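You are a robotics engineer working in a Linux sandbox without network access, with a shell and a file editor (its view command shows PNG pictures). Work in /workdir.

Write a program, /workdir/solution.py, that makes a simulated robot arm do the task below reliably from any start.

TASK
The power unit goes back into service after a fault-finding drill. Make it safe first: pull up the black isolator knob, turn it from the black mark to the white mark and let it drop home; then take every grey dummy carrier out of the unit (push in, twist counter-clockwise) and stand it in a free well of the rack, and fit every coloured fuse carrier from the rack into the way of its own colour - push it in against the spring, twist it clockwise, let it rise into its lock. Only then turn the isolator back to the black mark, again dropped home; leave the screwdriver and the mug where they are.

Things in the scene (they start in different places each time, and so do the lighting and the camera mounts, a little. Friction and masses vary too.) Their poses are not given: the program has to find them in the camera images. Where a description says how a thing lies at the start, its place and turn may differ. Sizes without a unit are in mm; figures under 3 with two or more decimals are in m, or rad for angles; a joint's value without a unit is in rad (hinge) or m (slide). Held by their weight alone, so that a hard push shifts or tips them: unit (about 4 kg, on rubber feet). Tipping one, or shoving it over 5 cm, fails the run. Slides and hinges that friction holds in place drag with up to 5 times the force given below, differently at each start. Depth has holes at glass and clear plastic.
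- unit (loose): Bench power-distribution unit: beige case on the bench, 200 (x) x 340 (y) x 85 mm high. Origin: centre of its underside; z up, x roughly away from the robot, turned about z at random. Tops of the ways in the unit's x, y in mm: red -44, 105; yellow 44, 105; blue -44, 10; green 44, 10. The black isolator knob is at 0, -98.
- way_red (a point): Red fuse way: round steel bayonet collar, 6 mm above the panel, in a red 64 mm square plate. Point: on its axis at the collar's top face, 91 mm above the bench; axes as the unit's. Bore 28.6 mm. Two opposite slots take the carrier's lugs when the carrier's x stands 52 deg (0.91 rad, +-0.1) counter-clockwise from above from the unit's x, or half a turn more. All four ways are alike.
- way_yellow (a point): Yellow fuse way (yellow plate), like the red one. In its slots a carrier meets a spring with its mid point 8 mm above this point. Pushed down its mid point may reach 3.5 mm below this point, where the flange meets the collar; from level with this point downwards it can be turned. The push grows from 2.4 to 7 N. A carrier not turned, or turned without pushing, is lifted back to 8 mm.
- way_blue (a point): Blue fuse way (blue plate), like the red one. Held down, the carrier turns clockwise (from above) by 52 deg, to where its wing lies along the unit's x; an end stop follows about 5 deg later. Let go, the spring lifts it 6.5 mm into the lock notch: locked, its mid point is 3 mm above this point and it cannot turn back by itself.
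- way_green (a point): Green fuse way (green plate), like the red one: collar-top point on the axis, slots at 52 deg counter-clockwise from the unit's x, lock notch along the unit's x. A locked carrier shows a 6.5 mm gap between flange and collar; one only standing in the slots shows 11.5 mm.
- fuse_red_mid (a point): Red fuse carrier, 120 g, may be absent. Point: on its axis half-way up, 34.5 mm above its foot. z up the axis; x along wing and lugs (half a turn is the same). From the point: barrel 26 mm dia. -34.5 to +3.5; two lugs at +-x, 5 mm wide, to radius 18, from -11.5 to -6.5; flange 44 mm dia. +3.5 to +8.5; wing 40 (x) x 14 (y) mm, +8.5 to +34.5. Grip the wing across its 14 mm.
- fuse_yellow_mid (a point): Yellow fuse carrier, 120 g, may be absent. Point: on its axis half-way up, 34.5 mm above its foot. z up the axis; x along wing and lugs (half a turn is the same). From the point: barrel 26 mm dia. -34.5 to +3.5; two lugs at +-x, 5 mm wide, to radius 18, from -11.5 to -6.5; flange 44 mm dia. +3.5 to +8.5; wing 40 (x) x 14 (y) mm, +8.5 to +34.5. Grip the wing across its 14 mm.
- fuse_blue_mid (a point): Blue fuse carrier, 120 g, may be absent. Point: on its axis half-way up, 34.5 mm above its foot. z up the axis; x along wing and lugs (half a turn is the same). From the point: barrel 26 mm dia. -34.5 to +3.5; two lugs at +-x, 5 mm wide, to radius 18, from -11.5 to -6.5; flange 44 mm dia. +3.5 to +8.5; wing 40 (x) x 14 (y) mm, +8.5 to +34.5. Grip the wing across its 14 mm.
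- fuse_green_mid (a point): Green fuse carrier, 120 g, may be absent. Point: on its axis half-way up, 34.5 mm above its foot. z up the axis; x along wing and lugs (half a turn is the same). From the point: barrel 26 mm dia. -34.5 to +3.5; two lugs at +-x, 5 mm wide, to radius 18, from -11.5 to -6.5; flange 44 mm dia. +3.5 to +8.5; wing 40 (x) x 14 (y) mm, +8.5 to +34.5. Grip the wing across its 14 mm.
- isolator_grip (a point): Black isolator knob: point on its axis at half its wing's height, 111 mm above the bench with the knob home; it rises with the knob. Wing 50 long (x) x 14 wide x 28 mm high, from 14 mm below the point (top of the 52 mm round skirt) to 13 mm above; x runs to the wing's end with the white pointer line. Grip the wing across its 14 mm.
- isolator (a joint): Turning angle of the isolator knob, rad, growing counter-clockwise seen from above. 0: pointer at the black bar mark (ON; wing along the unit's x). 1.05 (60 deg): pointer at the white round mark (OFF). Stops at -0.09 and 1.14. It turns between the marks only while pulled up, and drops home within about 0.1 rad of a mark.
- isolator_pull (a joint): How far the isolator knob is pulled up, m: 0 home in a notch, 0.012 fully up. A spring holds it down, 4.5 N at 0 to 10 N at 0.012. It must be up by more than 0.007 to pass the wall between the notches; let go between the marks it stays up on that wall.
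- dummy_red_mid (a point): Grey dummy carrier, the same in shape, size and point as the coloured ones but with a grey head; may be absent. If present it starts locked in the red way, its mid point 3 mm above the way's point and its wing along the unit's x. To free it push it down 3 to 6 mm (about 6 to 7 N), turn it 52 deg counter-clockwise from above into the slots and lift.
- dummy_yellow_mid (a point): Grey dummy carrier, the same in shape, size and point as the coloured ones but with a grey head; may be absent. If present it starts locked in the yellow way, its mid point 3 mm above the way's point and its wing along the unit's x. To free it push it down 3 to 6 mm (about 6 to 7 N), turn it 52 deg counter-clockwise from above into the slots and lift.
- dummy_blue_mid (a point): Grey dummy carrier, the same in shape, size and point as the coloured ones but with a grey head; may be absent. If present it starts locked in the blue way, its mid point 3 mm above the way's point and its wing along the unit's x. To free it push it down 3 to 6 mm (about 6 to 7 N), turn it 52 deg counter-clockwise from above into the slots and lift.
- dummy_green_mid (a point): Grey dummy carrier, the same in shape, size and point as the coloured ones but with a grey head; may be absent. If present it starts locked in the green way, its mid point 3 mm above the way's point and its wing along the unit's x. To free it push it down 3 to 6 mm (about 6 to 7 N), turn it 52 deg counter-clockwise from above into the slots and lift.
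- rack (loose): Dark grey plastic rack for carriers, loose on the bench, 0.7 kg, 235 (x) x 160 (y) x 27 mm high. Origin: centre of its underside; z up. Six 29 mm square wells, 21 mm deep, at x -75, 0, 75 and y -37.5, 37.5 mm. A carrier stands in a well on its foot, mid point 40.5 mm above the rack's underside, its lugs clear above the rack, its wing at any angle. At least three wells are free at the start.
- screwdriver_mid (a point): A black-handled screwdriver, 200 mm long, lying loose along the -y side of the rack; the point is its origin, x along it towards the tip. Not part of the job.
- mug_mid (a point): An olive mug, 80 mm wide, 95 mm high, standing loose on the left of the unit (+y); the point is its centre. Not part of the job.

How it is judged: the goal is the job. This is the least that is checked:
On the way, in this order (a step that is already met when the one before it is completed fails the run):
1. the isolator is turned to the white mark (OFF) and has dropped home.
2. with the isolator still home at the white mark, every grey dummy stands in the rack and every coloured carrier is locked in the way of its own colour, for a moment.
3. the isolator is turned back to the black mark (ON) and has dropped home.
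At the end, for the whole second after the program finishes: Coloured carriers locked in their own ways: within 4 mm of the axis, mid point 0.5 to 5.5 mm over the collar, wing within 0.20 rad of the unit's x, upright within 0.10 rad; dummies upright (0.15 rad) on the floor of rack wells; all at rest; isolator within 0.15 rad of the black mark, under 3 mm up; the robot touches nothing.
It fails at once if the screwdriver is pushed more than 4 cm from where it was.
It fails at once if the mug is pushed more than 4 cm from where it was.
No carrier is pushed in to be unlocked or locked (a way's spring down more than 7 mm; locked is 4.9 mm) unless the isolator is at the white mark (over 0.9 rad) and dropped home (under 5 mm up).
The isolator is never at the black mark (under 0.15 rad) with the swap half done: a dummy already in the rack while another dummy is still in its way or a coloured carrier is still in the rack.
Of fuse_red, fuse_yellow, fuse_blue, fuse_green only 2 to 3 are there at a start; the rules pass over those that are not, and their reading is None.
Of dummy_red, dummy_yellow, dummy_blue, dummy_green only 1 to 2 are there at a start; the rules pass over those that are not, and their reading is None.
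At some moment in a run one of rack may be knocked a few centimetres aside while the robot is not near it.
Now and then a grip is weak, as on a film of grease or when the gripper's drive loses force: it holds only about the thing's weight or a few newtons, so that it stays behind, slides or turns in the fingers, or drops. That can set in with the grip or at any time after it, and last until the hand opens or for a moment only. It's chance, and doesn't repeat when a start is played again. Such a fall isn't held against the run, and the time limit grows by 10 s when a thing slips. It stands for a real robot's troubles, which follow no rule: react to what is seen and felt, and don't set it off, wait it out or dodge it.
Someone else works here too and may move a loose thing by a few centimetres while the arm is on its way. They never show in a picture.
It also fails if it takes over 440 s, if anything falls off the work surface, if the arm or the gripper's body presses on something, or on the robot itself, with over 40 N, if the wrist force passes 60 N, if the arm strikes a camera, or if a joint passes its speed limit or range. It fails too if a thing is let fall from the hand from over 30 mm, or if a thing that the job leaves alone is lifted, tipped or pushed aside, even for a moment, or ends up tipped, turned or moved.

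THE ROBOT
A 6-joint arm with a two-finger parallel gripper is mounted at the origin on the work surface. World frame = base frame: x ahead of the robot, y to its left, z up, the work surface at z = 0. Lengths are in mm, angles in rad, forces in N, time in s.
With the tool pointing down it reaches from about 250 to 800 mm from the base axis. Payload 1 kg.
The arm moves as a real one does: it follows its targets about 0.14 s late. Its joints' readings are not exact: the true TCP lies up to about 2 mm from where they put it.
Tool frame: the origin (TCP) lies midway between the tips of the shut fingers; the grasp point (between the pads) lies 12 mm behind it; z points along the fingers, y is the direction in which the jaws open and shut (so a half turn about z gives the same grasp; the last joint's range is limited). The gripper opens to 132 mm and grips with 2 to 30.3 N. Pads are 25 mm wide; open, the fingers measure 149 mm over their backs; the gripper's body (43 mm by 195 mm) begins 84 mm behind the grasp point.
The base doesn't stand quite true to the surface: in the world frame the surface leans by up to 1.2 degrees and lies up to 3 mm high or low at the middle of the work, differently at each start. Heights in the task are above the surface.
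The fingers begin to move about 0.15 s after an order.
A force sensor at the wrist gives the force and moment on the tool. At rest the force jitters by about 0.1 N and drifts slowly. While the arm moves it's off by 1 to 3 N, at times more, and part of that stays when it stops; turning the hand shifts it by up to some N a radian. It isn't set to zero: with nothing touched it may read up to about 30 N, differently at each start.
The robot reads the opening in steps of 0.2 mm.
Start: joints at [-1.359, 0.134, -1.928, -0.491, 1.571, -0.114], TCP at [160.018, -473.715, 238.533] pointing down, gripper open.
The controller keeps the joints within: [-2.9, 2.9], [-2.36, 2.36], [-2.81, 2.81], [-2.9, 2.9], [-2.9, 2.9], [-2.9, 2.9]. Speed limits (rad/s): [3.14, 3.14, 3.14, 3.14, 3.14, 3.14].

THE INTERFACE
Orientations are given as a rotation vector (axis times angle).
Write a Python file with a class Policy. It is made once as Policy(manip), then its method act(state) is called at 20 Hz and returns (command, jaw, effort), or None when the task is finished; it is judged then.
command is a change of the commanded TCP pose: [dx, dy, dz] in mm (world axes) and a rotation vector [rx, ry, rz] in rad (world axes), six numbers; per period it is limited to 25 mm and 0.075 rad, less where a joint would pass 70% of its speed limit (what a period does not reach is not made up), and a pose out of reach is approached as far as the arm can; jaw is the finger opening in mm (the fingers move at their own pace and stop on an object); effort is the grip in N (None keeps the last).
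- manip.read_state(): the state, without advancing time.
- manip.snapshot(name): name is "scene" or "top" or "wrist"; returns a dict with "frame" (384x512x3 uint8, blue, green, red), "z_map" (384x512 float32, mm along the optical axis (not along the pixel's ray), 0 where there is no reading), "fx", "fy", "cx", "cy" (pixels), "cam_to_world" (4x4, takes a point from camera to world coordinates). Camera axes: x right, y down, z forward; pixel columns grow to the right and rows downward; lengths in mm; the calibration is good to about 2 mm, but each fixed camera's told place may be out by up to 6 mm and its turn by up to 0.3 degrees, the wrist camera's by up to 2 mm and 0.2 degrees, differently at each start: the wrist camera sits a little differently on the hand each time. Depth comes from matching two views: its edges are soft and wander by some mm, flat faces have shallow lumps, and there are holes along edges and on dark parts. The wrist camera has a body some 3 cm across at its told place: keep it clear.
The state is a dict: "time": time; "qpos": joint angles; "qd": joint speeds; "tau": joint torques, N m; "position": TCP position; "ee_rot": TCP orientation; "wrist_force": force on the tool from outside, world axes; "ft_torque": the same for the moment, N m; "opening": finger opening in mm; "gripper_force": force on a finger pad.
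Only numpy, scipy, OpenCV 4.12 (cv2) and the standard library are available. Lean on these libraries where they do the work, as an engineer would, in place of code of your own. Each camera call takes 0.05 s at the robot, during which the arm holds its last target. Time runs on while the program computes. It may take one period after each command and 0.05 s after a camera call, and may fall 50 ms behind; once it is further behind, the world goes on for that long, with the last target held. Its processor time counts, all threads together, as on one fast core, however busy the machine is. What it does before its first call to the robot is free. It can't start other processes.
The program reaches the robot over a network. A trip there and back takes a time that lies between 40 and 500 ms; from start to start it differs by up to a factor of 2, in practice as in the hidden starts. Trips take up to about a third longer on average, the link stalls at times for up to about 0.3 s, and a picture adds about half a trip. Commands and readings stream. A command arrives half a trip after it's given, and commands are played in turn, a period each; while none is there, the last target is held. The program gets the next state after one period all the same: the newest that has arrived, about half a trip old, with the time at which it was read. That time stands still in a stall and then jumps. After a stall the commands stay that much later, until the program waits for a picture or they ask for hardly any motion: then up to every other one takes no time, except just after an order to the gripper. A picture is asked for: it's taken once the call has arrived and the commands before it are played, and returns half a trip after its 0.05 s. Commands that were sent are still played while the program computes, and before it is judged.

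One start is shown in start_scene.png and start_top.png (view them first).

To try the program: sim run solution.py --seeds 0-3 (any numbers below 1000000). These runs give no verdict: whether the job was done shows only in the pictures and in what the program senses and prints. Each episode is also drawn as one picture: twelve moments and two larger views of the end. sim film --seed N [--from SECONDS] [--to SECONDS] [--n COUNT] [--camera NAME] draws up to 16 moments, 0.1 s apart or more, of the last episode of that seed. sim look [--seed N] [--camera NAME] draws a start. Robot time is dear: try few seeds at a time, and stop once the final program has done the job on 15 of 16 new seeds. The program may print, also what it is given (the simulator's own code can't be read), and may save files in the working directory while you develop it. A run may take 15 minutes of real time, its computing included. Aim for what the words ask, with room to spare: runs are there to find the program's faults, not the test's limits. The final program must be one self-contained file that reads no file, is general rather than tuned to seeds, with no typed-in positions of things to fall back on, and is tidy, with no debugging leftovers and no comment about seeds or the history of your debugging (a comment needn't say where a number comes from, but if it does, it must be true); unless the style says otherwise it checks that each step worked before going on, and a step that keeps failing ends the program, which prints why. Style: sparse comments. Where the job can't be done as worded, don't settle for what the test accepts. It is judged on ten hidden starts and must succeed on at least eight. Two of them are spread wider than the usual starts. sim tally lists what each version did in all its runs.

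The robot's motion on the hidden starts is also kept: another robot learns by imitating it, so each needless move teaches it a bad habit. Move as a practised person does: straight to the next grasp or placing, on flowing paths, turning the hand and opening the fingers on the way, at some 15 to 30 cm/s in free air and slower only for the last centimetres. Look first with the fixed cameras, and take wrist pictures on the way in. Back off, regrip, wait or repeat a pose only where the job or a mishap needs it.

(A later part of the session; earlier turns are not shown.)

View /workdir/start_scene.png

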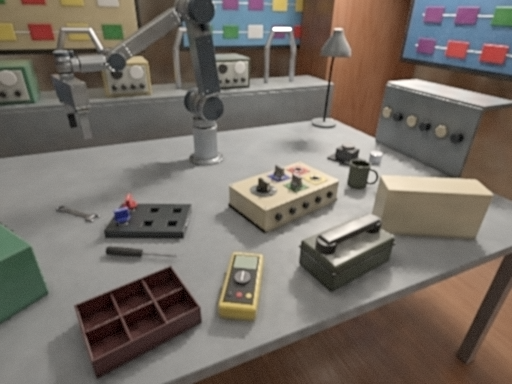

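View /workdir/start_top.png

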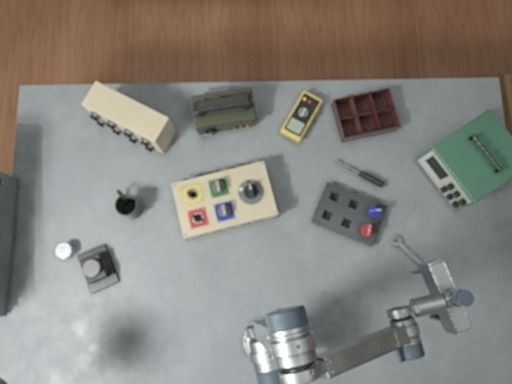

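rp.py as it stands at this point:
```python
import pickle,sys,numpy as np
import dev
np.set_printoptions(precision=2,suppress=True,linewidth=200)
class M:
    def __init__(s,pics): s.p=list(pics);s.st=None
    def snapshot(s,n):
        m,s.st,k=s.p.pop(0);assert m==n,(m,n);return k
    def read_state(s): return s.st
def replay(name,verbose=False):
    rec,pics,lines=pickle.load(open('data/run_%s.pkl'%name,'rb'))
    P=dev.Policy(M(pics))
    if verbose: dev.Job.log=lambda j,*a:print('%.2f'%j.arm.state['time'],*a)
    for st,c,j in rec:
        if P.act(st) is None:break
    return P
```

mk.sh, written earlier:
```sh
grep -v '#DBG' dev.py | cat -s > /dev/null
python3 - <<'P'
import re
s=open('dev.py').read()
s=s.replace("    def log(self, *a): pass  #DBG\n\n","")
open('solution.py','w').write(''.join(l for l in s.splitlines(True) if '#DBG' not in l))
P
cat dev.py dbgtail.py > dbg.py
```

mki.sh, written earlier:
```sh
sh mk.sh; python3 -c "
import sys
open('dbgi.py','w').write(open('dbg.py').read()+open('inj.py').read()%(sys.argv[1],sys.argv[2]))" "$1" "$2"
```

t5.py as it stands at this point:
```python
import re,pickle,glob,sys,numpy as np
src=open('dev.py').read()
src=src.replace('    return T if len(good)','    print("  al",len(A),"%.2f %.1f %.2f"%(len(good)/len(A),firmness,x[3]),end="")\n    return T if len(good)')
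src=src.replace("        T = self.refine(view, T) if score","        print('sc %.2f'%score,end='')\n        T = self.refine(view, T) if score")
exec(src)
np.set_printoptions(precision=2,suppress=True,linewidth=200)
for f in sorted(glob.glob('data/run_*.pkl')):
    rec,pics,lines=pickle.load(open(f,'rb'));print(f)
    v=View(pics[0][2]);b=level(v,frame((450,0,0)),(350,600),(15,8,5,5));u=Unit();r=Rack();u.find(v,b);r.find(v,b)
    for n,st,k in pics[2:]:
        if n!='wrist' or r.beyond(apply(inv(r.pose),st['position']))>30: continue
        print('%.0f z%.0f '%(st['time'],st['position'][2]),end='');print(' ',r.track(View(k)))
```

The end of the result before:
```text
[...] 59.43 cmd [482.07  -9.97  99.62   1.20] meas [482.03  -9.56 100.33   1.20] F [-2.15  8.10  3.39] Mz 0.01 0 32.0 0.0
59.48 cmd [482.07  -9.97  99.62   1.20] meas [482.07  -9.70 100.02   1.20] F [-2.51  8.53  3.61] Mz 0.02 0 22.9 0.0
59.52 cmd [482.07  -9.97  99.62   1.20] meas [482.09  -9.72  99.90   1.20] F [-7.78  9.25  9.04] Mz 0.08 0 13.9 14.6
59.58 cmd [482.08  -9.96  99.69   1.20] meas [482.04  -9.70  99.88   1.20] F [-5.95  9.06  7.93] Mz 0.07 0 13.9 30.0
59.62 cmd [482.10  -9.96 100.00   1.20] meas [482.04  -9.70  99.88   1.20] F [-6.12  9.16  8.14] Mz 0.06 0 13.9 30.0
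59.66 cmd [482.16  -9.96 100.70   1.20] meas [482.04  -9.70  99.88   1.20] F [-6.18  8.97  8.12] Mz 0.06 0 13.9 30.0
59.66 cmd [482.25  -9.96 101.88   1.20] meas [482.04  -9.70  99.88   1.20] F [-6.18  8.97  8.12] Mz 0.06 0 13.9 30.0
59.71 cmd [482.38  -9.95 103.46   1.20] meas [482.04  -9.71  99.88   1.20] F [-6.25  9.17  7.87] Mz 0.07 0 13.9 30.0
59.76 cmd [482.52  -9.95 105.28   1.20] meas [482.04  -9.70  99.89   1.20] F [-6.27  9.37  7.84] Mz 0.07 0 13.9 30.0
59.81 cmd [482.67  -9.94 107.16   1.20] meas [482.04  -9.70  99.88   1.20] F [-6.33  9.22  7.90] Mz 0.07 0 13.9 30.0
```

```bash
cd /workdir; cat > t7.py <<'E'
from rp import *
from dev import *
import glob
old=Job.survey;D=[]
def edges(view,T,p,n,sig):
    st=np.arange(-3.5,3.51,.25);pr=p[:,None]+st[:,None]*n[:,None]
    v=view.sample(sig,T,pr);h=view.sample(view.points(T)[...,2],T,pr,0)
    k=np.isfinite(v).all(1)&~(h>6).any(1);d=-np.diff(cv2.blur(np.nan_to_num(v),(3,1)),axis=1);k&=d.max(1)>0
    w=np.maximum(d-.4*d.max(1,keepdims=True),0)[k];return p[k],n[k],w@(st[:-1]+.125)/w.sum(1)
def sv(self,view,box):
    ok=old(self,view,box);T=box.pose;cam=apply(inv(T),view.pose[:3,3])
    g=cv2.cvtColor(view.bgr,cv2.COLOR_BGR2GRAY).astype('f4');E=[]
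    if box is self.unit:
        p,n=map(np.vstack, zip(*(outline(p, np.array([32, 32]), 2) for p in WAYS.values())))
        p[:,2]=np.where(((cam-p)*n).sum(1)>0,0,3);b=view.bgr.astype('f4')+1;t=b/b.sum(-1,keepdims=True);pan=np.median(t[abs(view.points(T)[...,2])<1],0)
        E.append(edges(view,T,p,n,norm(t-pan,axis=-1)))
        a=np.arange(0,6.28,.05);n=np.c_[np.cos(a),np.sin(a),0*a];p=n*46+(0,-98,0);p[:,2]=np.where(((cam-p)*n).sum(1)>0,0,2)
        E.append(edges(view,T,p,n,-g))
        p,n=outline((0,0),np.array([100,170]),3);k=((cam-p)*n).sum(1)<0;E.append(edges(view,T,p[k],n[k],g))
    else:
        p,n=outline((0,0),np.array(box.half),3);k=((cam-p)*n).sum(1)<0;E.append(edges(view,T,p[k],n[k],-g))
    D.append((inv(view.pose)@T,E,box.name));return ok
Job.survey=sv
for f in glob.glob('data/run_*.pkl'):
  D=[];replay(f[9:-4])
  def res(x,usek,uses):
    out=[]
    for i,(C,E,nm) in enumerate(D):
        for j,(p,n,o) in enumerate(E):
            if not len(p): continue
            q=apply(C,p+n*o[:,None]);u=q[:,:2]/q[:,2:];u=u*(1+usek*x[0]*.01*(u**2).sum(1,keepdims=True)+uses*x[1:3]*.01)
            M=inv(C);d=np.c_[u,np.ones(len(u))]@M[:3,:3].T;w=M[:3,3]+d*((p[:,2]-M[2,3])/d[:,2])[:,None]
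            y=x[7+3*i:10+3*i];w=apply(frame((y[0],y[1],0),y[2]/100),w)
            out.append(((w-p)*n).sum(1)-x[3+(j if nm=='unit' else 3)])
    return np.concatenate(out)
  for a,b in((0,0),(1,0),(0,1),(1,1)):
    r=least_squares(res,np.zeros(7+3*len(D)),args=(a,b),loss='cauchy',f_scale=.2);print(f,a,b,'%.1f'%r.cost,r.x[:7],np.median(abs(r.fun)).round(3))
E
python3 t7.py
```

```text
55.4 s: the hand met resistance while turning the knob
Done: the carriers are swapped and the isolator is on.
data/run_744.pkl 0 0 104.8 [  5093.85 -25554.07  -9128.       -0.17     -0.05     -0.5      -0.23] 0.194
data/run_744.pkl 1 0 93.7 [  0.8  -66.86 -77.58  -0.13  -0.13  -0.27   0.01] 0.17
data/run_744.pkl 0 1 83.8 [32.19  0.43  0.46 -0.09  0.03 -0.01  0.19] 0.149
data/run_744.pkl 1 1 83.7 [-0.09  0.46  0.48 -0.08  0.03 -0.    0.2 ] 0.147
```

```bash
cd /workdir && cat dev.py
```

```bash
cd /workdir && cat t6.py; cat mk.sh mki.sh ed.py; sim tally | tail -30
```

```text
"""Swap the fuse carriers of a bench power unit, with its isolator off meanwhile."""
from collections import Counter, deque
from dataclasses import dataclass
from itertools import product

import cv2
import numpy as np
from scipy.optimize import least_squares
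from scipy.spatial.transform import Rotation

cv2.setNumThreads(1)
inv, norm = np.linalg.inv, np.linalg.norm

# Lengths in mm, angles in rad. The frames of unit and rack lie in their top faces.
WAYS = {"red": (-44, 105), "yellow": (44, 105), "blue": (-44, 10), "green": (44, 10)}
KNOB = (0, -98)
WELLS = [(x, y) for x in (-75, 0, 75) for y in (-37.5, 37.5)]
PLATE_TOP, COLLAR_TOP, SKIRT_TOP, KNOB_TOP = 3.0, 6.0, 12.0, 39.0
LOCKED_MID, SPRUNG_MID, PUSHED_MID, WELL_MID = COLLAR_TOP + 3, COLLAR_TOP + 8, COLLAR_TOP - 3.5, 13.5
HALF, WING_FOOT, WING_WIDTH, FLANGE_WIDTH = 34.5, 8.5, 14.0, 44.0
SLOT_ANGLE, LOCK_ANGLE, ON, OFF = 0.91, -0.03, 0.0, 1.05
# Hue, its tolerance and the least saturation.
HUES = {"red": (0, 10, 70), "yellow": (26, 10, 72), "green": (64, 22, 48), "blue": (118, 16, 70)}
HUE_CODES = {"red": (1, 0), "yellow": (0, 1), "green": (-1, 0), "blue": (0, -1)}

PERIOD = 0.05
START_TCP = np.array([160.018, -473.715, 238.533])
FLIP = np.diag([1.0, -1.0, -1.0, 1.0])
SHOULDER, SHOULDER_STIFFNESS = np.array([0, 0, 251.0]), 750e3
# In the tool frame: the fingers' front faces, the middle between them, the pads' upper ends.
FINGER_MARKS = np.array([13.0, 0.0, -53.0])
OPEN, GRIP, AIR = 36.0, 30.0, 280.0
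GRASP, HOVER = WING_FOOT + 1.5, 72.0
TRIES, PATIENCE = 5, 2.0


class Trouble(Exception):
    """A step did not work and may be tried again."""


class GiveUp(Exception):
    """The job cannot go on."""


# Geometry

def frame(origin=(0, 0, 0), yaw=0.0, tilt=(0, 0)):
    T = np.eye(4)
    T[:3, :3] = (Rotation.from_rotvec([*tilt, 0]) * Rotation.from_rotvec([0, 0, yaw])).as_matrix()
    T[:3, 3] = origin
    return T


def apply(T, points):
    points = np.asarray(points)
    T = T.astype(np.float32) if points.dtype == np.float32 else T
    return points @ T[:3, :3].T + T[:3, 3]


def up(T, height):
    return T @ frame((0, 0, height))


def tilt_of(T):
    """The level rotation vector that takes the vertical to the frame's z."""
    x, y, z = T[:3, 2]
    return np.array([-y, x]) * np.arctan2(np.hypot(x, y), z) / max(np.hypot(x, y), 1e-12)


def lean_of(T):
    return np.arccos(np.clip(T[2, 2], -1, 1))


def yaw_of(T):
    x = Rotation.from_rotvec([*tilt_of(T), 0]).inv().apply(T[:3, 0])
    return np.arctan2(x[1], x[0])


def bearing_of(T):
    return np.arctan2(T[1, 3], T[0, 3])


def wrap(angle, period=2 * np.pi):
    return (angle + period / 2) % period - period / 2


def unit_vector(v):
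    return v / np.linalg.norm(v)


def grid(half_x, half_y, step):
    x, y = np.meshgrid(np.arange(-(half_x // step), half_x // step + 1) * step,
                       np.arange(-(half_y // step), half_y // step + 1) * step)
    return np.stack([x, y, 0 * x], -1).astype(np.float32)


def tool_pose(state):
    T = frame(state["position"])
    T[:3, :3] = Rotation.from_rotvec(state["ee_rot"]).as_matrix()
    return T


# Pictures

class View:
    """One picture with its depth points and colour masks."""

    def __init__(self, shot):
        self.bgr, self.pose = shot["frame"], np.array(shot["cam_to_world"])
        self.focal = np.array([shot["fx"], shot["fy"]])
        self.centre = np.array([shot["cx"], shot["cy"]])
        z = np.where(shot["z_map"] > 0, shot["z_map"], np.nan).astype(np.float32)
        v, u = np.indices(z.shape, np.float32)
        rays = [(u - shot["cx"]) / shot["fx"] * z, (v - shot["cy"]) / shot["fy"] * z, z]
        self.local = np.stack(rays, -1).astype(np.float32)
        hue, saturation, value = cv2.split(cv2.cvtColor(cv2.blur(self.bgr, (3, 3)), cv2.COLOR_BGR2HSV))
        lit = value > 35
        self.colours = {name: (abs(wrap(np.arange(256) - h, 180)) < tolerance)[hue] & (saturation > least) & lit
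                        for name, (h, tolerance, least) in HUES.items()}
        self.tool, self.hand = None, None

    def points(self, T):
        return apply(inv(T) @ self.pose, self.local)

    def sample(self, image, T, points, mode=cv2.INTER_LINEAR):
        """The image's values where a 2-D array of points of frame T shows; NaN outside."""
        p = apply(inv(self.pose) @ T, points)
        uv = (p[..., :2] / np.maximum(p[..., 2:], 1) * self.focal + self.centre).astype(np.float32)
        return cv2.remap(image.astype(np.float32), uv, None, mode, borderValue=(np.nan,) * 4)

    def shows(self, T, place, low, high):
        """Whether an upright thing at a place of frame T is in the picture and clear of the hand."""
        room = np.concatenate([grid(16, 16, 4) + np.float32((*place, z)) for z in (low, high)])
        return np.mean(self.sample(self.hand, T, room, cv2.INTER_NEAREST) == 0) > 0.8

    def colour(self, mask):
        shares = {name: pixels[mask].mean() for name, pixels in self.colours.items()}
        name = max(shares, key=shares.get)
        return name if shares[name] > 0.25 else "grey"


def despeckle(mask):
    return cv2.morphologyEx(mask.astype(np.uint8), cv2.MORPH_OPEN, np.ones((3, 3))) > 0


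def blobs(mask, least):
    count, labels, stats, _ = cv2.connectedComponentsWithStats(despeckle(mask).astype(np.uint8))
    return [labels == i for i in range(1, count) if stats[i, cv2.CC_STAT_AREA] >= least]


def level(view, T, reach, bands=(4, 2, 1, 1)):
    """Frame T laid into the plane that most points within reach of its origin lie in."""
    p = view.points(T)[::3, ::3].reshape(-1, 3)
    p = p[(abs(p) < (*reach, 25)).all(1)].astype(float)
    if len(p) < 200:
        return None
    counts, bins = np.histogram(p[:, 2], 50, (-25, 25))
    plane = np.array([0, 0, bins[np.convolve(counts, np.ones(5), "same").argmax()] + 0.5])
    A = np.c_[p[:, :2], np.ones(len(p))]
    for band in bands:
        near = abs(A @ plane - p[:, 2]) < band
        plane = np.linalg.lstsq(A[near], p[near, 2], rcond=None)[0]
    return T @ frame((0, 0, plane[2]), 0, (plane[1], -plane[0]))


def outline(centre, half, step):
    """Points round a rectangle, short of its corners, with their outward normals."""
    points, normals = [], []
    for n in np.array([(1, 0), (-1, 0), (0, 1), (0, -1)]):
        along = abs(n[::-1])
        for s in np.arange(4 - along @ half, along @ half - 3.9, step):
            points.append([*(centre + n * half + s * along), 0])
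            normals.append([*n, 0])
    return np.array(points), np.array(normals, float)


def align(view, T, points, normals, signal, heights, reaches=(6, 3, 2)):
    """Slide and turn T in its plane until the points lie where the signal falls along their normals."""
    # The fourth unknown is a swelling of all outlines, drawn towards zero for views that show only one corner.
    prior = np.tile([0, 0, 0, 1.0], (25, 1))
    for reach in reaches:
        steps = np.arange(-reach - 1, reach + 1.01, 0.25)
        probes = points[:, None] + steps[:, None] * normals[:, None]
        profiles = view.sample(signal, T, probes)
        covered = view.sample(heights, T, probes[:, ::4], cv2.INTER_NEAREST) > 7
        clear = np.isfinite(profiles).all(1) & ~covered.any(1)
        fall = -np.diff(cv2.blur(np.nan_to_num(profiles), (3, 1)), axis=1)
        clear &= fall.max(1) > 0
        if clear.sum() < 40:
            return None
        fall, p, n = fall[clear], points[clear], normals[clear]
        peak = abs(np.arange(fall.shape[1]) - fall.argmax(1)[:, None]) <= 5
        weight = np.maximum(fall - 0.4 * fall.max(1, keepdims=True), 0) * peak
        offset = weight @ (steps[:-1] + 0.125) / weight.sum(1)
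        A = np.c_[n[:, :2], (p[:, 0] * n[:, 1] - p[:, 1] * n[:, 0]) / 100, np.ones(len(p))]
        B, b = np.vstack([A, prior]), np.r_[offset, np.zeros(len(prior))]
        x = least_squares(lambda x: B @ x - b, np.zeros(4), lambda x: B.copy(), loss="cauchy", f_scale=reach / 8).x
        T = T @ frame((x[0], x[1], 0), x[2] / 100)
    good = A[abs(A @ x - offset) < 0.003 * (view.pose[2, 3] - T[2, 3])]
    firmness = np.linalg.eigvalsh(good.T @ good + prior.T @ prior)[0]
    return T if len(good) > 0.45 * len(A) and firmness > 1.5 else None


class Box:
    """A loose thing with a flat top, found by matching a drawing of that top."""
    name, half, height, rim, symmetry = None, None, None, 0.0, 2 * np.pi

    def __init__(self):
        self.pose = None

    def at(self, place, z=0.0, yaw=0.0):
        return self.pose @ frame((*place, z), yaw)

    def beyond(self, points):
        return (abs(points[..., :2]) - self.half).max(-1)

    def face(self, xy):
        beyond = self.beyond(xy)
        return np.where(beyond < 0, 1, -2 * (beyond < 14)).astype(np.float32)

    def match(self, view, T, reach, turns, step):
        heights = view.points(T)[..., 2]
        on_top = abs(heights) < 10
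        layers = np.zeros((*heights.shape, 3), np.float32)
        layers[..., 0] = on_top * 1.0 - (heights < -10)
        for name, mask in view.colours.items():
            layers[mask & on_top, 1:] = HUE_CODES[name]
        radius = np.hypot(*self.half) + 15
        plan = np.nan_to_num(view.sample(layers, T, grid(reach[0] + radius, reach[1] + radius, step)))
        cells = grid(radius, radius, step)
        middle = (np.array(plan.shape[1::-1]) - cells.shape[1::-1]) / 2
        best = (-np.inf, None)
        for turn in turns:
            drawing = self.draw(apply(frame(yaw=-turn), cells)[..., :2])
            scores = cv2.matchTemplate(np.ascontiguousarray(plan[..., :drawing.shape[2]]), drawing, cv2.TM_CCORR)
            _, score, _, place = cv2.minMaxLoc(scores / (drawing ** 2).sum())
            if score > best[0]:
                best = (score, T @ frame((*(place - middle) * step, 0), turn))
        return best

    def find(self, view, bench):
        """Search the whole bench in a picture of the top camera."""
        turns = np.arange(0, self.symmetry, 0.15) - np.pi / 2
        _, T = self.match(view, up(bench, self.height), (330, 650), turns, 9)
        score, T = self.match(view, T, (16, 16), np.arange(-0.12, 0.13, 0.03), 4)
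        if score > 0.3:
            self.pose = T
        return score > 0.3

    def track(self, view):
        """Update the pose from a wrist picture, allowing for a knock since the last one."""
        T = level(view, self.pose, np.add(self.half, 10))
        if T is None or lean_of(T) > 0.06:
            return False
        score, T = self.match(view, T, (80, 80), np.arange(-0.36, 0.37, 0.06), 5)
        T = self.refine(view, T) if score > 0.17 else None
        if T is not None:
            self.pose = T
        return T is not None


class Unit(Box):
    name, half, height, rim = "unit", (100, 170), 85, COLLAR_TOP

    def draw(self, xy):
        drawing = np.zeros((*xy.shape[:2], 3), np.float32)
        drawing[..., 0] = 0.6 * self.face(xy)
        for name, place in WAYS.items():
            plate = (abs(xy - place).max(-1) < 32) & (norm(xy - place, axis=-1) > 21)
            drawing[plate, 1:] = np.multiply(HUE_CODES[name], 2)
        return drawing

    def refine(self, view, T):
        points, normals = map(np.vstack, zip(*(outline(p, np.array([32, 32]), 2) for p in WAYS.values())))
        # A plate's side has its colour, so where the side shows, the colour ends at its foot.
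        side_shows = ((apply(inv(T), view.pose[:3, 3]) - points) * normals).sum(1) > 0
        points[:, 2] = np.where(side_shows, 0, PLATE_TOP)
        heights = view.points(T)[..., 2]
        bgr = view.bgr.astype(np.float32) + 1
        tint = bgr / bgr.sum(-1, keepdims=True)
        panel = np.median(tint[abs(heights) < 1][::20], axis=0)
        by_colour = align(view, T, points, normals, norm(tint - panel, axis=-1), heights)
        if by_colour is not None:
            return by_colour
        # Glare can wash the colours out; the plates' step in depth remains.
        points[:, 2] = PLATE_TOP / 2
        step = cv2.GaussianBlur(np.clip(np.nan_to_num(heights, nan=PLATE_TOP / 2), 0, PLATE_TOP), (0, 0), 1.2)
        return align(view, T, points, normals, step, heights)


class Rack(Box):
    name, half, height, symmetry = "rack", (117.5, 80), 27, np.pi

    def draw(self, xy):
        drawing = self.face(xy)
        for place in WELLS:
            drawing[abs(xy - place).max(-1) < 14.5] = -2
        return drawing[..., None]

    def refine(self, view, T):
        points, normals = outline((0, 0), np.array(self.half), 3)
        for place in WELLS:
            p, n = outline(place, np.array([14.5, 14.5]), 3)
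            points, normals = np.vstack([points, p]), np.vstack([normals, -n])
        heights = view.points(T)[..., 2]
        # Only rims whose wall is hidden make a sharp step.
        hidden = ((apply(inv(T), view.pose[:3, 3]) - points) * normals).sum(1) < 0
        filled = np.where(np.isnan(heights), cv2.medianBlur(np.nan_to_num(heights, nan=-10), 5), heights)
        T = align(view, T, points[hidden], normals[hidden], np.clip(filled, -21, 0), heights)
        if T is None:
            return None
        outer = hidden & (self.beyond(points) > -1)
        dark = -np.log(cv2.cvtColor(view.bgr, cv2.COLOR_BGR2GRAY).astype(np.float32) + 5)
        fine = align(view, T, points[outer], normals[outer], dark, heights, (2, 2))
        return fine if fine is not None and norm(fine[:3, 3] - T[:3, 3]) < 0.8 else T


def finger_offset(p, opening):
    """How far off the camera sees the open fingers, from its points in the tool frame."""
    x, y, z = p[(abs(p - (0, 0, -42)) < (20, opening / 2 + 14, 32)).all(-1)].T
    pad = (z > -45) & (abs(x) < 8) & (y > 0)
    if pad.sum() < 100:
        return None
    side = np.median(y[pad]) - opening / 2
    gap = abs(y - side) - opening / 2
    front = (gap > 4) & (gap < 7.5) & (x > 8)
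    ledge = (gap > 0.8) & (gap < 2.0) & (abs(x) < 9) & (abs(z - FINGER_MARKS[2]) < 5)
    if min(front.sum(), ledge.sum()) < 15:
        return None
    return np.array([np.median(x[front]), side, np.median(z[ledge])]) - FINGER_MARKS


# Carriers

def carrier_distance(p):
    """Signed distance from a carrier's surface, of points in its frame."""
    def solid(*beyond):
        beyond = np.stack(beyond)
        return norm(np.maximum(beyond, 0), axis=0) + np.minimum(beyond.max(0), 0)

    x, y, z = p[..., 0], p[..., 1], p[..., 2]
    r = np.hypot(x, y)
    return np.minimum.reduce([solid(abs(x) - 20, abs(y) - 7, abs(z - 20) - 14.5), solid(r - 22, abs(z - 6) - 2.5),
                              solid(r - 13, abs(z + 14) - 20.5), solid(abs(x) - 18, abs(y) - 2.5, abs(z + 9) - 2.5)])


def carrier_skin():
    p = np.stack(np.meshgrid(*[np.arange(-36, 36.1, 1.5)] * 3), -1).reshape(-1, 3)
    p = p[abs(carrier_distance(p) + 0.5) < 0.7]
    return p[np.random.default_rng(0).choice(len(p), 900, replace=False)]


SKIN = carrier_skin()


def thin(points, count):
    return points[np.linspace(0, len(points) - 1, min(count, len(points))).astype(int)].astype(float)


def fit_carrier(points, T, scales=(2, 0.5), count=700):
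< truncated lines 361-1004 >
....goal[3] - yaw_of(self.unit.pose)
        yield from self.look(self.unit, lambda: self.unit.at(KNOB, KNOB_TOP + 55, yaw))
        if not self.knob_checked:
            raise Trouble("the knob could not be read")

    def inspect(self, seat):
        yaw = self.wing_yaw(seat)
        yield from self.look(seat.box, lambda: self.hand_at(seat.box, seat.place, seat.rest[2, 3] + HOVER + 20, yaw))
        if not seat.checked:
            self.record(seat, None, None)
            raise Trouble("a carrier is not standing in its seat")

    def empty_way(self, way):
        if (pose := (yield from self.pick(way))) is None:
            return
        yaw = yaw_of(pose)
        if pose[2, 3] < SPRUNG_MID - 2:
            yield from self.twist(way, yaw, SLOT_ANGLE)
            yaw = SLOT_ANGLE
            yield from self.carry_to(way, SPRUNG_MID, yaw, 30)
            if not (yield from self.arm.until(lambda: self.arm.near(20, 0.04))):
                raise Trouble("the carrier did not turn")
        yield from self.withdraw(way, yaw)

    def empty_well(self, well):
        if (pose := (yield from self.pick(well))) is None:
            return
        yield from self.withdraw(well, yaw_of(pose))

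    def stand_in_rack(self):
        arm, following = self.arm, self.next_fuse()
        ends = (arm.goal[:3], following.position if following else arm.goal[:3])
        yaw = self.wing_yaw(following) if following else arm.goal[3] - yaw_of(self.rack.pose)

        def cost(well):
            # The camera sees little of the rack behind the hand.
            behind = max(0, np.dot(well.place, (np.cos(yaw), np.sin(yaw))) - 30)
            return sum(norm(well.position - p) for p in ends) + 5 * behind
        well = min((w for w in self.wells if not w.kind), key=cost)
        if not (yield from self.insert(well, yaw)):
            return
        yield from self.carry_to(well, WELL_MID, yaw, 35)
        yield from arm.tick(3)
        if not (yield from arm.until(lambda: self.mid_height(self.rack) < WELL_MID + 4)):
            raise Trouble("the carrier did not reach the floor of its well")
        well.checked = True
        yield from self.release()

    def fit_fuse(self):
        way = self.ways[self.held]
        if not (yield from self.insert(way, SLOT_ANGLE)):
            return
        yield from self.carry_to(way, SPRUNG_MID, SLOT_ANGLE, 45)
        if self.grip[2, 3] < -GRASP - 2 or lean_of(self.grip) > 0.15:
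            # It has slid in the fingers and would slide back under the push, so it is gripped afresh.
            way.pose = frame((*way.place, SPRUNG_MID), SLOT_ANGLE)
            yield from self.arm.tick(4)
            yield from self.release()
        else:
            yield from self.lock(way, SLOT_ANGLE)

    def relock(self, way):
        if (pose := (yield from self.pick(way))) is None:
            return
        yaw = yaw_of(pose)
        if pose[2, 3] > SPRUNG_MID - 2:
            self.watch("turning a carrier", 25, firm=True)
            yaw = SLOT_ANGLE
            yield from self.carry_to(way, pose[2, 3], yaw, 28, 1.0)
        yield from self.lock(way, yaw)

    # Fallen carriers

    def likely_places(self):
        """Where to look for a fallen carrier: what is new in the top picture, then round where it was lost."""
        view = View(self.manip.snapshot("top"))
        view.pose[:3, 3] += self.top_shift
        p = view.points(self.bench)
        new = (self.top.local[..., 2] - view.local[..., 2] > 14) & (p[..., 2] > 14) & ~self.arm_in_top(p)
        new &= ~self.explained(view, 14)
        spots = [apply(self.bench, p[blob].mean(0)) for blob in blobs(new, 25)]
        spots = sorted((s for s in spots if 220 < norm(s[:2]) < 780), key=lambda s: norm(s[:2] - self.lost_at[:2]))
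        ring = [self.lost_at + (x, y, 0) for x, y in ((0, 0), (-130, 0), (0, 200), (130, 0), (0, -200))]
        return [s[:2] for s in spots[:2] + ring]

    def explained(self, view, margin):
        """The pixels that belong to the boxes, the knob and the carriers in their seats."""
        mask = np.zeros(view.local.shape[:2], bool)
        for box in (self.unit, self.rack):
            p = view.points(box.pose)
            mask |= (box.beyond(p) < margin) & (p[..., 2] < box.rim + margin)
            for place in (s.place for s in self.seats if s.box is box and s.kind):
                mask |= (norm(p[..., :2] - place, axis=-1) < 21 + margin) & (p[..., 2] < 55)
            if box is self.unit:
                mask |= (norm(p[..., :2] - KNOB, axis=-1) < 24 + margin) & (p[..., 2] < KNOB_TOP + margin)
        return mask

    def spot_fallen(self, place):
        """Look down at a place. Returns the picture, and the kind and pose of a loose carrier in it."""
        bearing = np.arctan2(place[1], place[0])
        stand = np.clip(norm(place) - 25, 300, 700) * unit_vector(place)
        yield from self.go(None, frame((*stand, self.unit.pose[2, 3] + 110), bearing))
        view = yield from self.wrist_view()
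        for box in (self.unit, self.rack):
            self.survey(view, box)
        here = self.bench @ frame(apply(inv(self.bench), (*place, 0)) * (1, 1, 0))
        if (local := level(view, here, (250, 250))) is not None and norm(local[:3, 3] - here[:3, 3]) < 8:
            self.bench = local @ inv(here) @ self.bench
        p = view.points(self.bench)
        loose = (p[..., 2] > 7) & (p[..., 2] < 180) & ~view.hand & ~self.explained(view, 4)
        clutter = Relief(self.clutter, 6).under(p)
        loose &= (clutter == 0) | (p[..., 2] > clutter + 6)
        pixel = (np.nanmedian(view.local[..., 2]) / view.focal[0]) ** 2
        for blob in sorted(blobs(loose, 450 / pixel), key=np.sum, reverse=True)[:4] if self.lost else ():
            if (pose := fit_fallen(view, self.bench, p[blob])) is not None:
                self.log("fallen", view.colour(blob), (self.bench @ pose)[:3, 3], np.degrees(lean_of(pose)), blob.sum() * pixel)  #DBG
                return view, view.colour(blob), self.bench @ pose
        return view, None, None

    def obstacles(self, view, C):
        """Bench-frame points of what the picture shows besides a carrier, and of everything else known."""
        p = view.points(self.bench)
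        steep = cv2.morphologyEx(np.nan_to_num(p[..., 2]), cv2.MORPH_GRADIENT, np.ones((3, 3))) > 12
        seen = p[despeckle((p[..., 2] > 3) & (p[..., 2] < 220)) & ~view.hand & ~steep]
        seen = seen[carrier_distance(apply(inv(C) @ self.bench, seen)) > 5]
        tops = [apply(box.pose, grid(*box.half, 2.5).reshape(-1, 3)) for box in (self.unit, self.rack)]
        wings = [apply(s.box.pose @ s.pose, SKIN) for s in self.seats if s.kind]
        knob = apply(self.unit.at(KNOB, KNOB_TOP), grid(22, 22, 4).reshape(-1, 3))
        close = np.vstack([seen, apply(inv(self.bench), np.vstack(tops))])
        return close, np.vstack([close, self.clutter, apply(inv(self.bench), np.vstack([knob, *wings]))])

    def has_room(self, T, opening, fine, coarse):
        if fine.gap(apply(inv(self.bench) @ T, finger_points(opening))) < 1:
            return False
        body = body_points(T)
        return body is not None and coarse.gap(apply(inv(self.bench), body)) > 4

    def free_spot(self, grip, C):
        """The nearest clear place to stand a carrier, or to lay it if the grip rules that out, as its pose there."""
        upright, now = lean_of(grip) < 1.15, inv(self.bench) @ C
        cells = grid(330, 570, 30).reshape(-1, 3)
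        cells = cells[Relief(self.things, 60 if upright else 80).under(cells) < 8]
        x, y = apply(self.bench, cells)[:, :2].T
        cells = cells[(x > 150) & (abs(np.hypot(x, y) - 480) < 150)]
        attitude = frame(yaw=yaw_of(now), tilt=(0, 0) if upright else tilt_of(now))
        height = HALF if upright else 1 - apply(attitude, SKIN)[:, 2].min()
        options = product(cells, np.arange(-3, 3.1, 0.5))
        bare, wide = Relief(np.empty((0, 3)), 0), Relief(self.things, 25)
        for cell, turn in sorted(options, key=lambda o: norm(o[0][:2] - now[:2, 3]) + 80 * abs(o[1]))[:600]:
            pose = self.bench @ frame((*cell[:2], height), turn) @ attitude
            if self.has_room(pose @ inv(grip), 70, wide, wide):
                if any(self.has_room(T, 50, bare, wide) for T in both_ways(next(upending_grasps(pose))[0])):
                    return pose
        return None

    def plan_rescue(self, view, C):
        """A grasp with room round it, the width that it closes on and the fingers' opening."""
        close, self.things = self.obstacles(view, C)
        coarse = Relief(self.things, 12)
        for grasps, (play, margin) in product((upending_grasps, pinch_grasps), ((18, 6), (9, 3))):
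            fine = Relief(close, margin)
            for grasp, width in grasps(C):
                for T in both_ways(grasp, self.arm.goal[3]):
                    if all(self.has_room(up(T, back), width + play, fine, coarse) for back in (0, 20, 40, 60)):
                        if width == WING_WIDTH or self.free_spot(inv(T) @ C, C) is not None:
                            return T, width, width + play
        raise Trouble("there is no room to grip the fallen carrier")

    def retrieve(self):
        """Find a fallen carrier and pick it up, by the wing if that can be reached."""
        arm, C = self.arm, None
        yield from arm.flush()
        for place in self.likely_places():
            view, kind, C = yield from self.spot_fallen(place)
            if C is not None or not self.lost:
                break
        if C is not None and (norm(C[:2, 3] - arm.goal[:2]) > 70 or not view.shows(frame(C[:3, 3]), (0, 0), -10, 10)):
            view, kind, C = yield from self.spot_fallen(C[:2, 3])
        if not self.lost:
            return
        if C is None:
            raise Trouble("the fallen carrier was not found")
        kind = kind if kind in self.lost else self.lost[0]
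        self.lost_at = C[:3, 3]
        T, width, arm.jaw = self.plan_rescue(view, C)
        self.log("NOTE retrieve", kind, C[:3, 3], np.degrees(lean_of(C)), width, arm.jaw, np.degrees(lean_of(T)))  #DBG
        yield from self.go(None, up(T, 60))
        yield from arm.flush()
        yield from self.grasp(T, kind, width)
        self.lost.remove(kind)
        self.engaged = False
        if width != WING_WIDTH:
            self.grip = inv(T) @ C
        self.watch("lifting a fallen carrier")
        yield from arm.move(up(T, 25) if width == WING_WIDTH else frame((0, 0, 20)) @ T, 80)

    def set_down(self):
        arm = self.arm
        if (spot := self.free_spot(self.grip, arm.target @ self.grip)) is None:
            raise GiveUp("there is no free place to set a carrier down")
        self.log("NOTE spot", spot[:3, 3], np.degrees(lean_of(spot)))  #DBG
        # Marked as taken, so that a second try goes elsewhere.
        self.things = np.vstack([self.things, apply(inv(self.bench), spot[:3, 3])])
        yield from self.go(None, frame((0, 0, 35)) @ spot @ inv(self.grip))
        view = yield from self.wrist_view()
        under = spot[:3, 3] - self.bench[:3, 2] * apply(inv(self.bench), spot[:3, 3])[2]
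        floor = level(view, frame(under, 0, tilt_of(self.bench)), (120, 120))
        if floor is not None:
            spot = frame(floor[:3, 3] - under) @ spot
        # Only the carrier's axis is corrected, not its turn about it.
        held = arm.target @ self.grip
        turn = Rotation.align_vectors([spot[:3, 2]], [held[:3, 2]])[0].as_matrix()
        spot[:3, :3] = turn @ held[:3, :3]
        T = spot @ inv(self.grip)
        self.watch("setting a carrier down", 12)
        yield from arm.move(frame((0, 0, 8)) @ T, 60)
        yield from arm.move(T, 20)
        yield from arm.until(lambda: arm.near(1.5, 0.03))
        self.lost.append(self.held)
        self.lost_at = spot[:3, 3]
        yield from self.release()

    # The plan

    def next_fuse(self):
        ready = [w for w in self.wells if w.kind in self.ways and not self.ways[w.kind].kind]
        return max(ready, key=lambda w: WAYS[w.kind][1], default=None)

    def swap_step(self):
        """The next step of the swap and its arguments, or None when it is complete."""
        if self.held and self.width != WING_WIDTH:
            return (self.set_down,)
        if self.held in self.ways and not self.ways[self.held].kind:
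            return (self.fit_fuse,)
        if self.held:
            return (self.stand_in_rack,)
        if self.lost:
            return (self.retrieve,)
        for seat in self.seats:
            if seat.suited and not seat.done:
                return (self.relock if seat.colour else self.empty_well), seat
        wrong, fuse = [w for w in self.ways.values() if w.kind not in (None, w.colour)], self.next_fuse()
        if wrong and (self.box is self.unit or not fuse):
            waiting = [w.kind for w in self.wells]
            return self.empty_way, min(wrong, key=lambda w: (w.colour not in waiting, w.place[1]))
        return (self.empty_well, fuse) if fuse else None

    def next_step(self):
        step = self.swap_step()
        if step:
            return step if self.held or self.knob_at(OFF) else (self.turn_knob, OFF)
        for well in self.wells:
            if well.kind and not well.checked:
                return self.inspect, well
        if not self.knob_at(ON):
            return self.turn_knob, ON
        return None if self.knob_checked else (self.inspect_knob,)

    def run(self):
        tries, failures = Counter(), Counter()
        try:
            self.first_look()
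            self.arm.jaw = OPEN
            while step := self.next_step():
                key = (*step, self.held, *self.lost)
                tries[key] += 1
                if tries[key] > 2 * TRIES:
                    raise GiveUp(f"the step {step[0].__name__} does not have its effect")
                self.log("STEP", step[0].__name__, [getattr(a, "colour", None) or getattr(a, "place", a) for a in step[1:]], self.held, self.lost)  #DBG
                try:
                    yield from step[0](*step[1:])
                except Trouble as trouble:
                    print(f"{self.arm.state['time']:.1f} s: {trouble}")
                    self.log("trouble", trouble)  #DBG
                    yield from self.recover()
                    failures[key] += 1
                    if failures[key] == TRIES:
                        raise GiveUp(f"the step {step[0].__name__} keeps failing: {trouble}") from None
            print("Done: the carriers are swapped and the isolator is on.")
        except GiveUp as reason:
            print(f"Stopped: {reason}.")
            yield from self.arm.flush()


class Policy:
    def __init__(self, manip):
        self.manip, self.job, self.steps = manip, None, None

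    def act(self, state):
        if self.job is None:
            self.job = Job(self.manip, state)
            self.steps = self.job.run()
        self.job.arm.state = state
        return next(self.steps, None)
```

```text
from rp import *
from dev import *
import glob
old=Job.survey
def sv(self,view,box):
    ok=old(self,view,box)
    if box is self.unit and view.shows(box.pose,KNOB,0,39):
        a=np.arange(0,6.28,.05);n=np.c_[np.cos(a),np.sin(a),0*a];T=box.at(KNOB,2)
        st=np.arange(36,50,.25);g=cv2.cvtColor(view.bgr,cv2.COLOR_BGR2GRAY).astype('f4')
        pr=view.sample(g,T,n[:,None]*st[:,None]);hid=view.sample(view.points(T)[...,2],T,n[:,None]*st[:,None],0)
        k=np.isfinite(pr).all(1)&~(hid>5).any(1);d=np.diff(cv2.blur(pr[k],(3,1)),axis=1);w=np.maximum(d-.4*d.max(1,keepdims=True),0);r=w@(st[:-1]+.125)/w.sum(1)
        A=np.c_[n[k,:2],np.ones(k.sum())];x=least_squares(lambda x:A@x-r,[0,0,42],loss='cauchy',f_scale=.2).x
        print('%.1f'%self.arm.state['time'],'hand',apply(inv(T),view.tool[:3,3]),'yaw %.2f'%self.arm.goal[3],'plates',T[:3,3],'dial',x,k.sum(),'%.2f'%np.median(abs(A@x-r)),apply(T,(x[0],x[1],0)))
    return ok
Job.survey=sv
for f in glob.glob('data/run_*.pkl'):
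    print(f)
    try: replay(f[9:-4])
    except Exception as e: print(repr(e))
grep -v '#DBG' dev.py | cat -s > /dev/null
python3 - <<'P'
import re
s=open('dev.py').read()
s=s.replace("    def log(self, *a): pass  #DBG\n\n","")
open('solution.py','w').write(''.join(l for l in s.splitlines(True) if '#DBG' not in l))
P
cat dev.py dbgtail.py > dbg.py
sh mk.sh; python3 -c "
import sys
open('dbgi.py','w').write(open('dbg.py').read()+open('inj.py').read()%(sys.argv[1],sys.argv[2]))" "$1" "$2"
import re
class Ed:
    def __init__(s,f='dev.py'): s.f=f; s.s=open(f).read()
    def rep(s,a,b):
        assert s.s.count(a)==1,(s.s.count(a),a); s.s=s.s.replace(a,b)
    def fn(s,name,new):
        m=re.search(r'^( *)def %s\(.*?(?=^\1(?:def |@|#)|^(?:def|class|#) |\Z)'%name,s.s,re.S|re.M)
        old=m.group(0);tail=old[len(old.rstrip('\n')):]
        s.s=s.s[:m.start()]+new.strip('\n')+tail+s.s[m.end():]
    def save(s): open(s.f,'w').write(s.s)
versions 1-1: 4 runs
version 2, ex1.py: 2 runs, on seeds 0-1; peak wrist force 1 N, highest fall 0 mm, largest shift of a thing to be left alone 0 mm
version 3, ex2.py: 1 runs, on seeds 1; peak wrist force 0 N, highest fall 0 mm, largest shift of a thing to be left alone 0 mm
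version 4, dbg.py: 1 runs, on seeds 1; peak wrist force 14 N, highest fall 0 mm, largest shift of a thing to be left alone 0 mm
version 5, dbg.py: 3 runs, on seeds 0,2-3; peak wrist force 19 N, highest fall 0 mm, largest shift of a thing to be left alone 0 mm
version 6, dbgi.py: 1 runs, on seeds 0; peak wrist force 19 N, highest fall 78 mm, largest shift of a thing to be left alone 0 mm
version 7, dbgi.py: 3 runs, on seeds 4-6; peak wrist force 16 N, highest fall 122 mm, largest shift of a thing to be left alone 0 mm
version 8, dbgi.py: 3 runs, on seeds 6-8; peak wrist force 17 N, highest fall 124 mm, largest shift of a thing to be left alone 0 mm
version 9, dbg.py: 1 runs, on seeds 8; peak wrist force 23 N, highest fall 0 mm, largest shift of a thing to be left alone 0 mm
version 10, dbgi.py: 4 runs, on seeds 7,9-11; peak wrist force 17 N, highest fall 124 mm, largest shift of a thing to be left alone 27 mm
version 11, dbgi.py: 3 runs, on seeds 9-11; peak wrist force 22 N, highest fall 115 mm, largest shift of a thing to be left alone 0 mm
version 12, solution.py as it stands: 8 runs, on seeds 100-107; peak wrist force 33 N, highest fall 0 mm, largest shift of a thing to be left alone 0 mm
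version 13, dbg.py: 1 runs, on seeds 107; peak wrist force 33 N, highest fall 0 mm, largest shift of a thing to be left alone 0 mm
```

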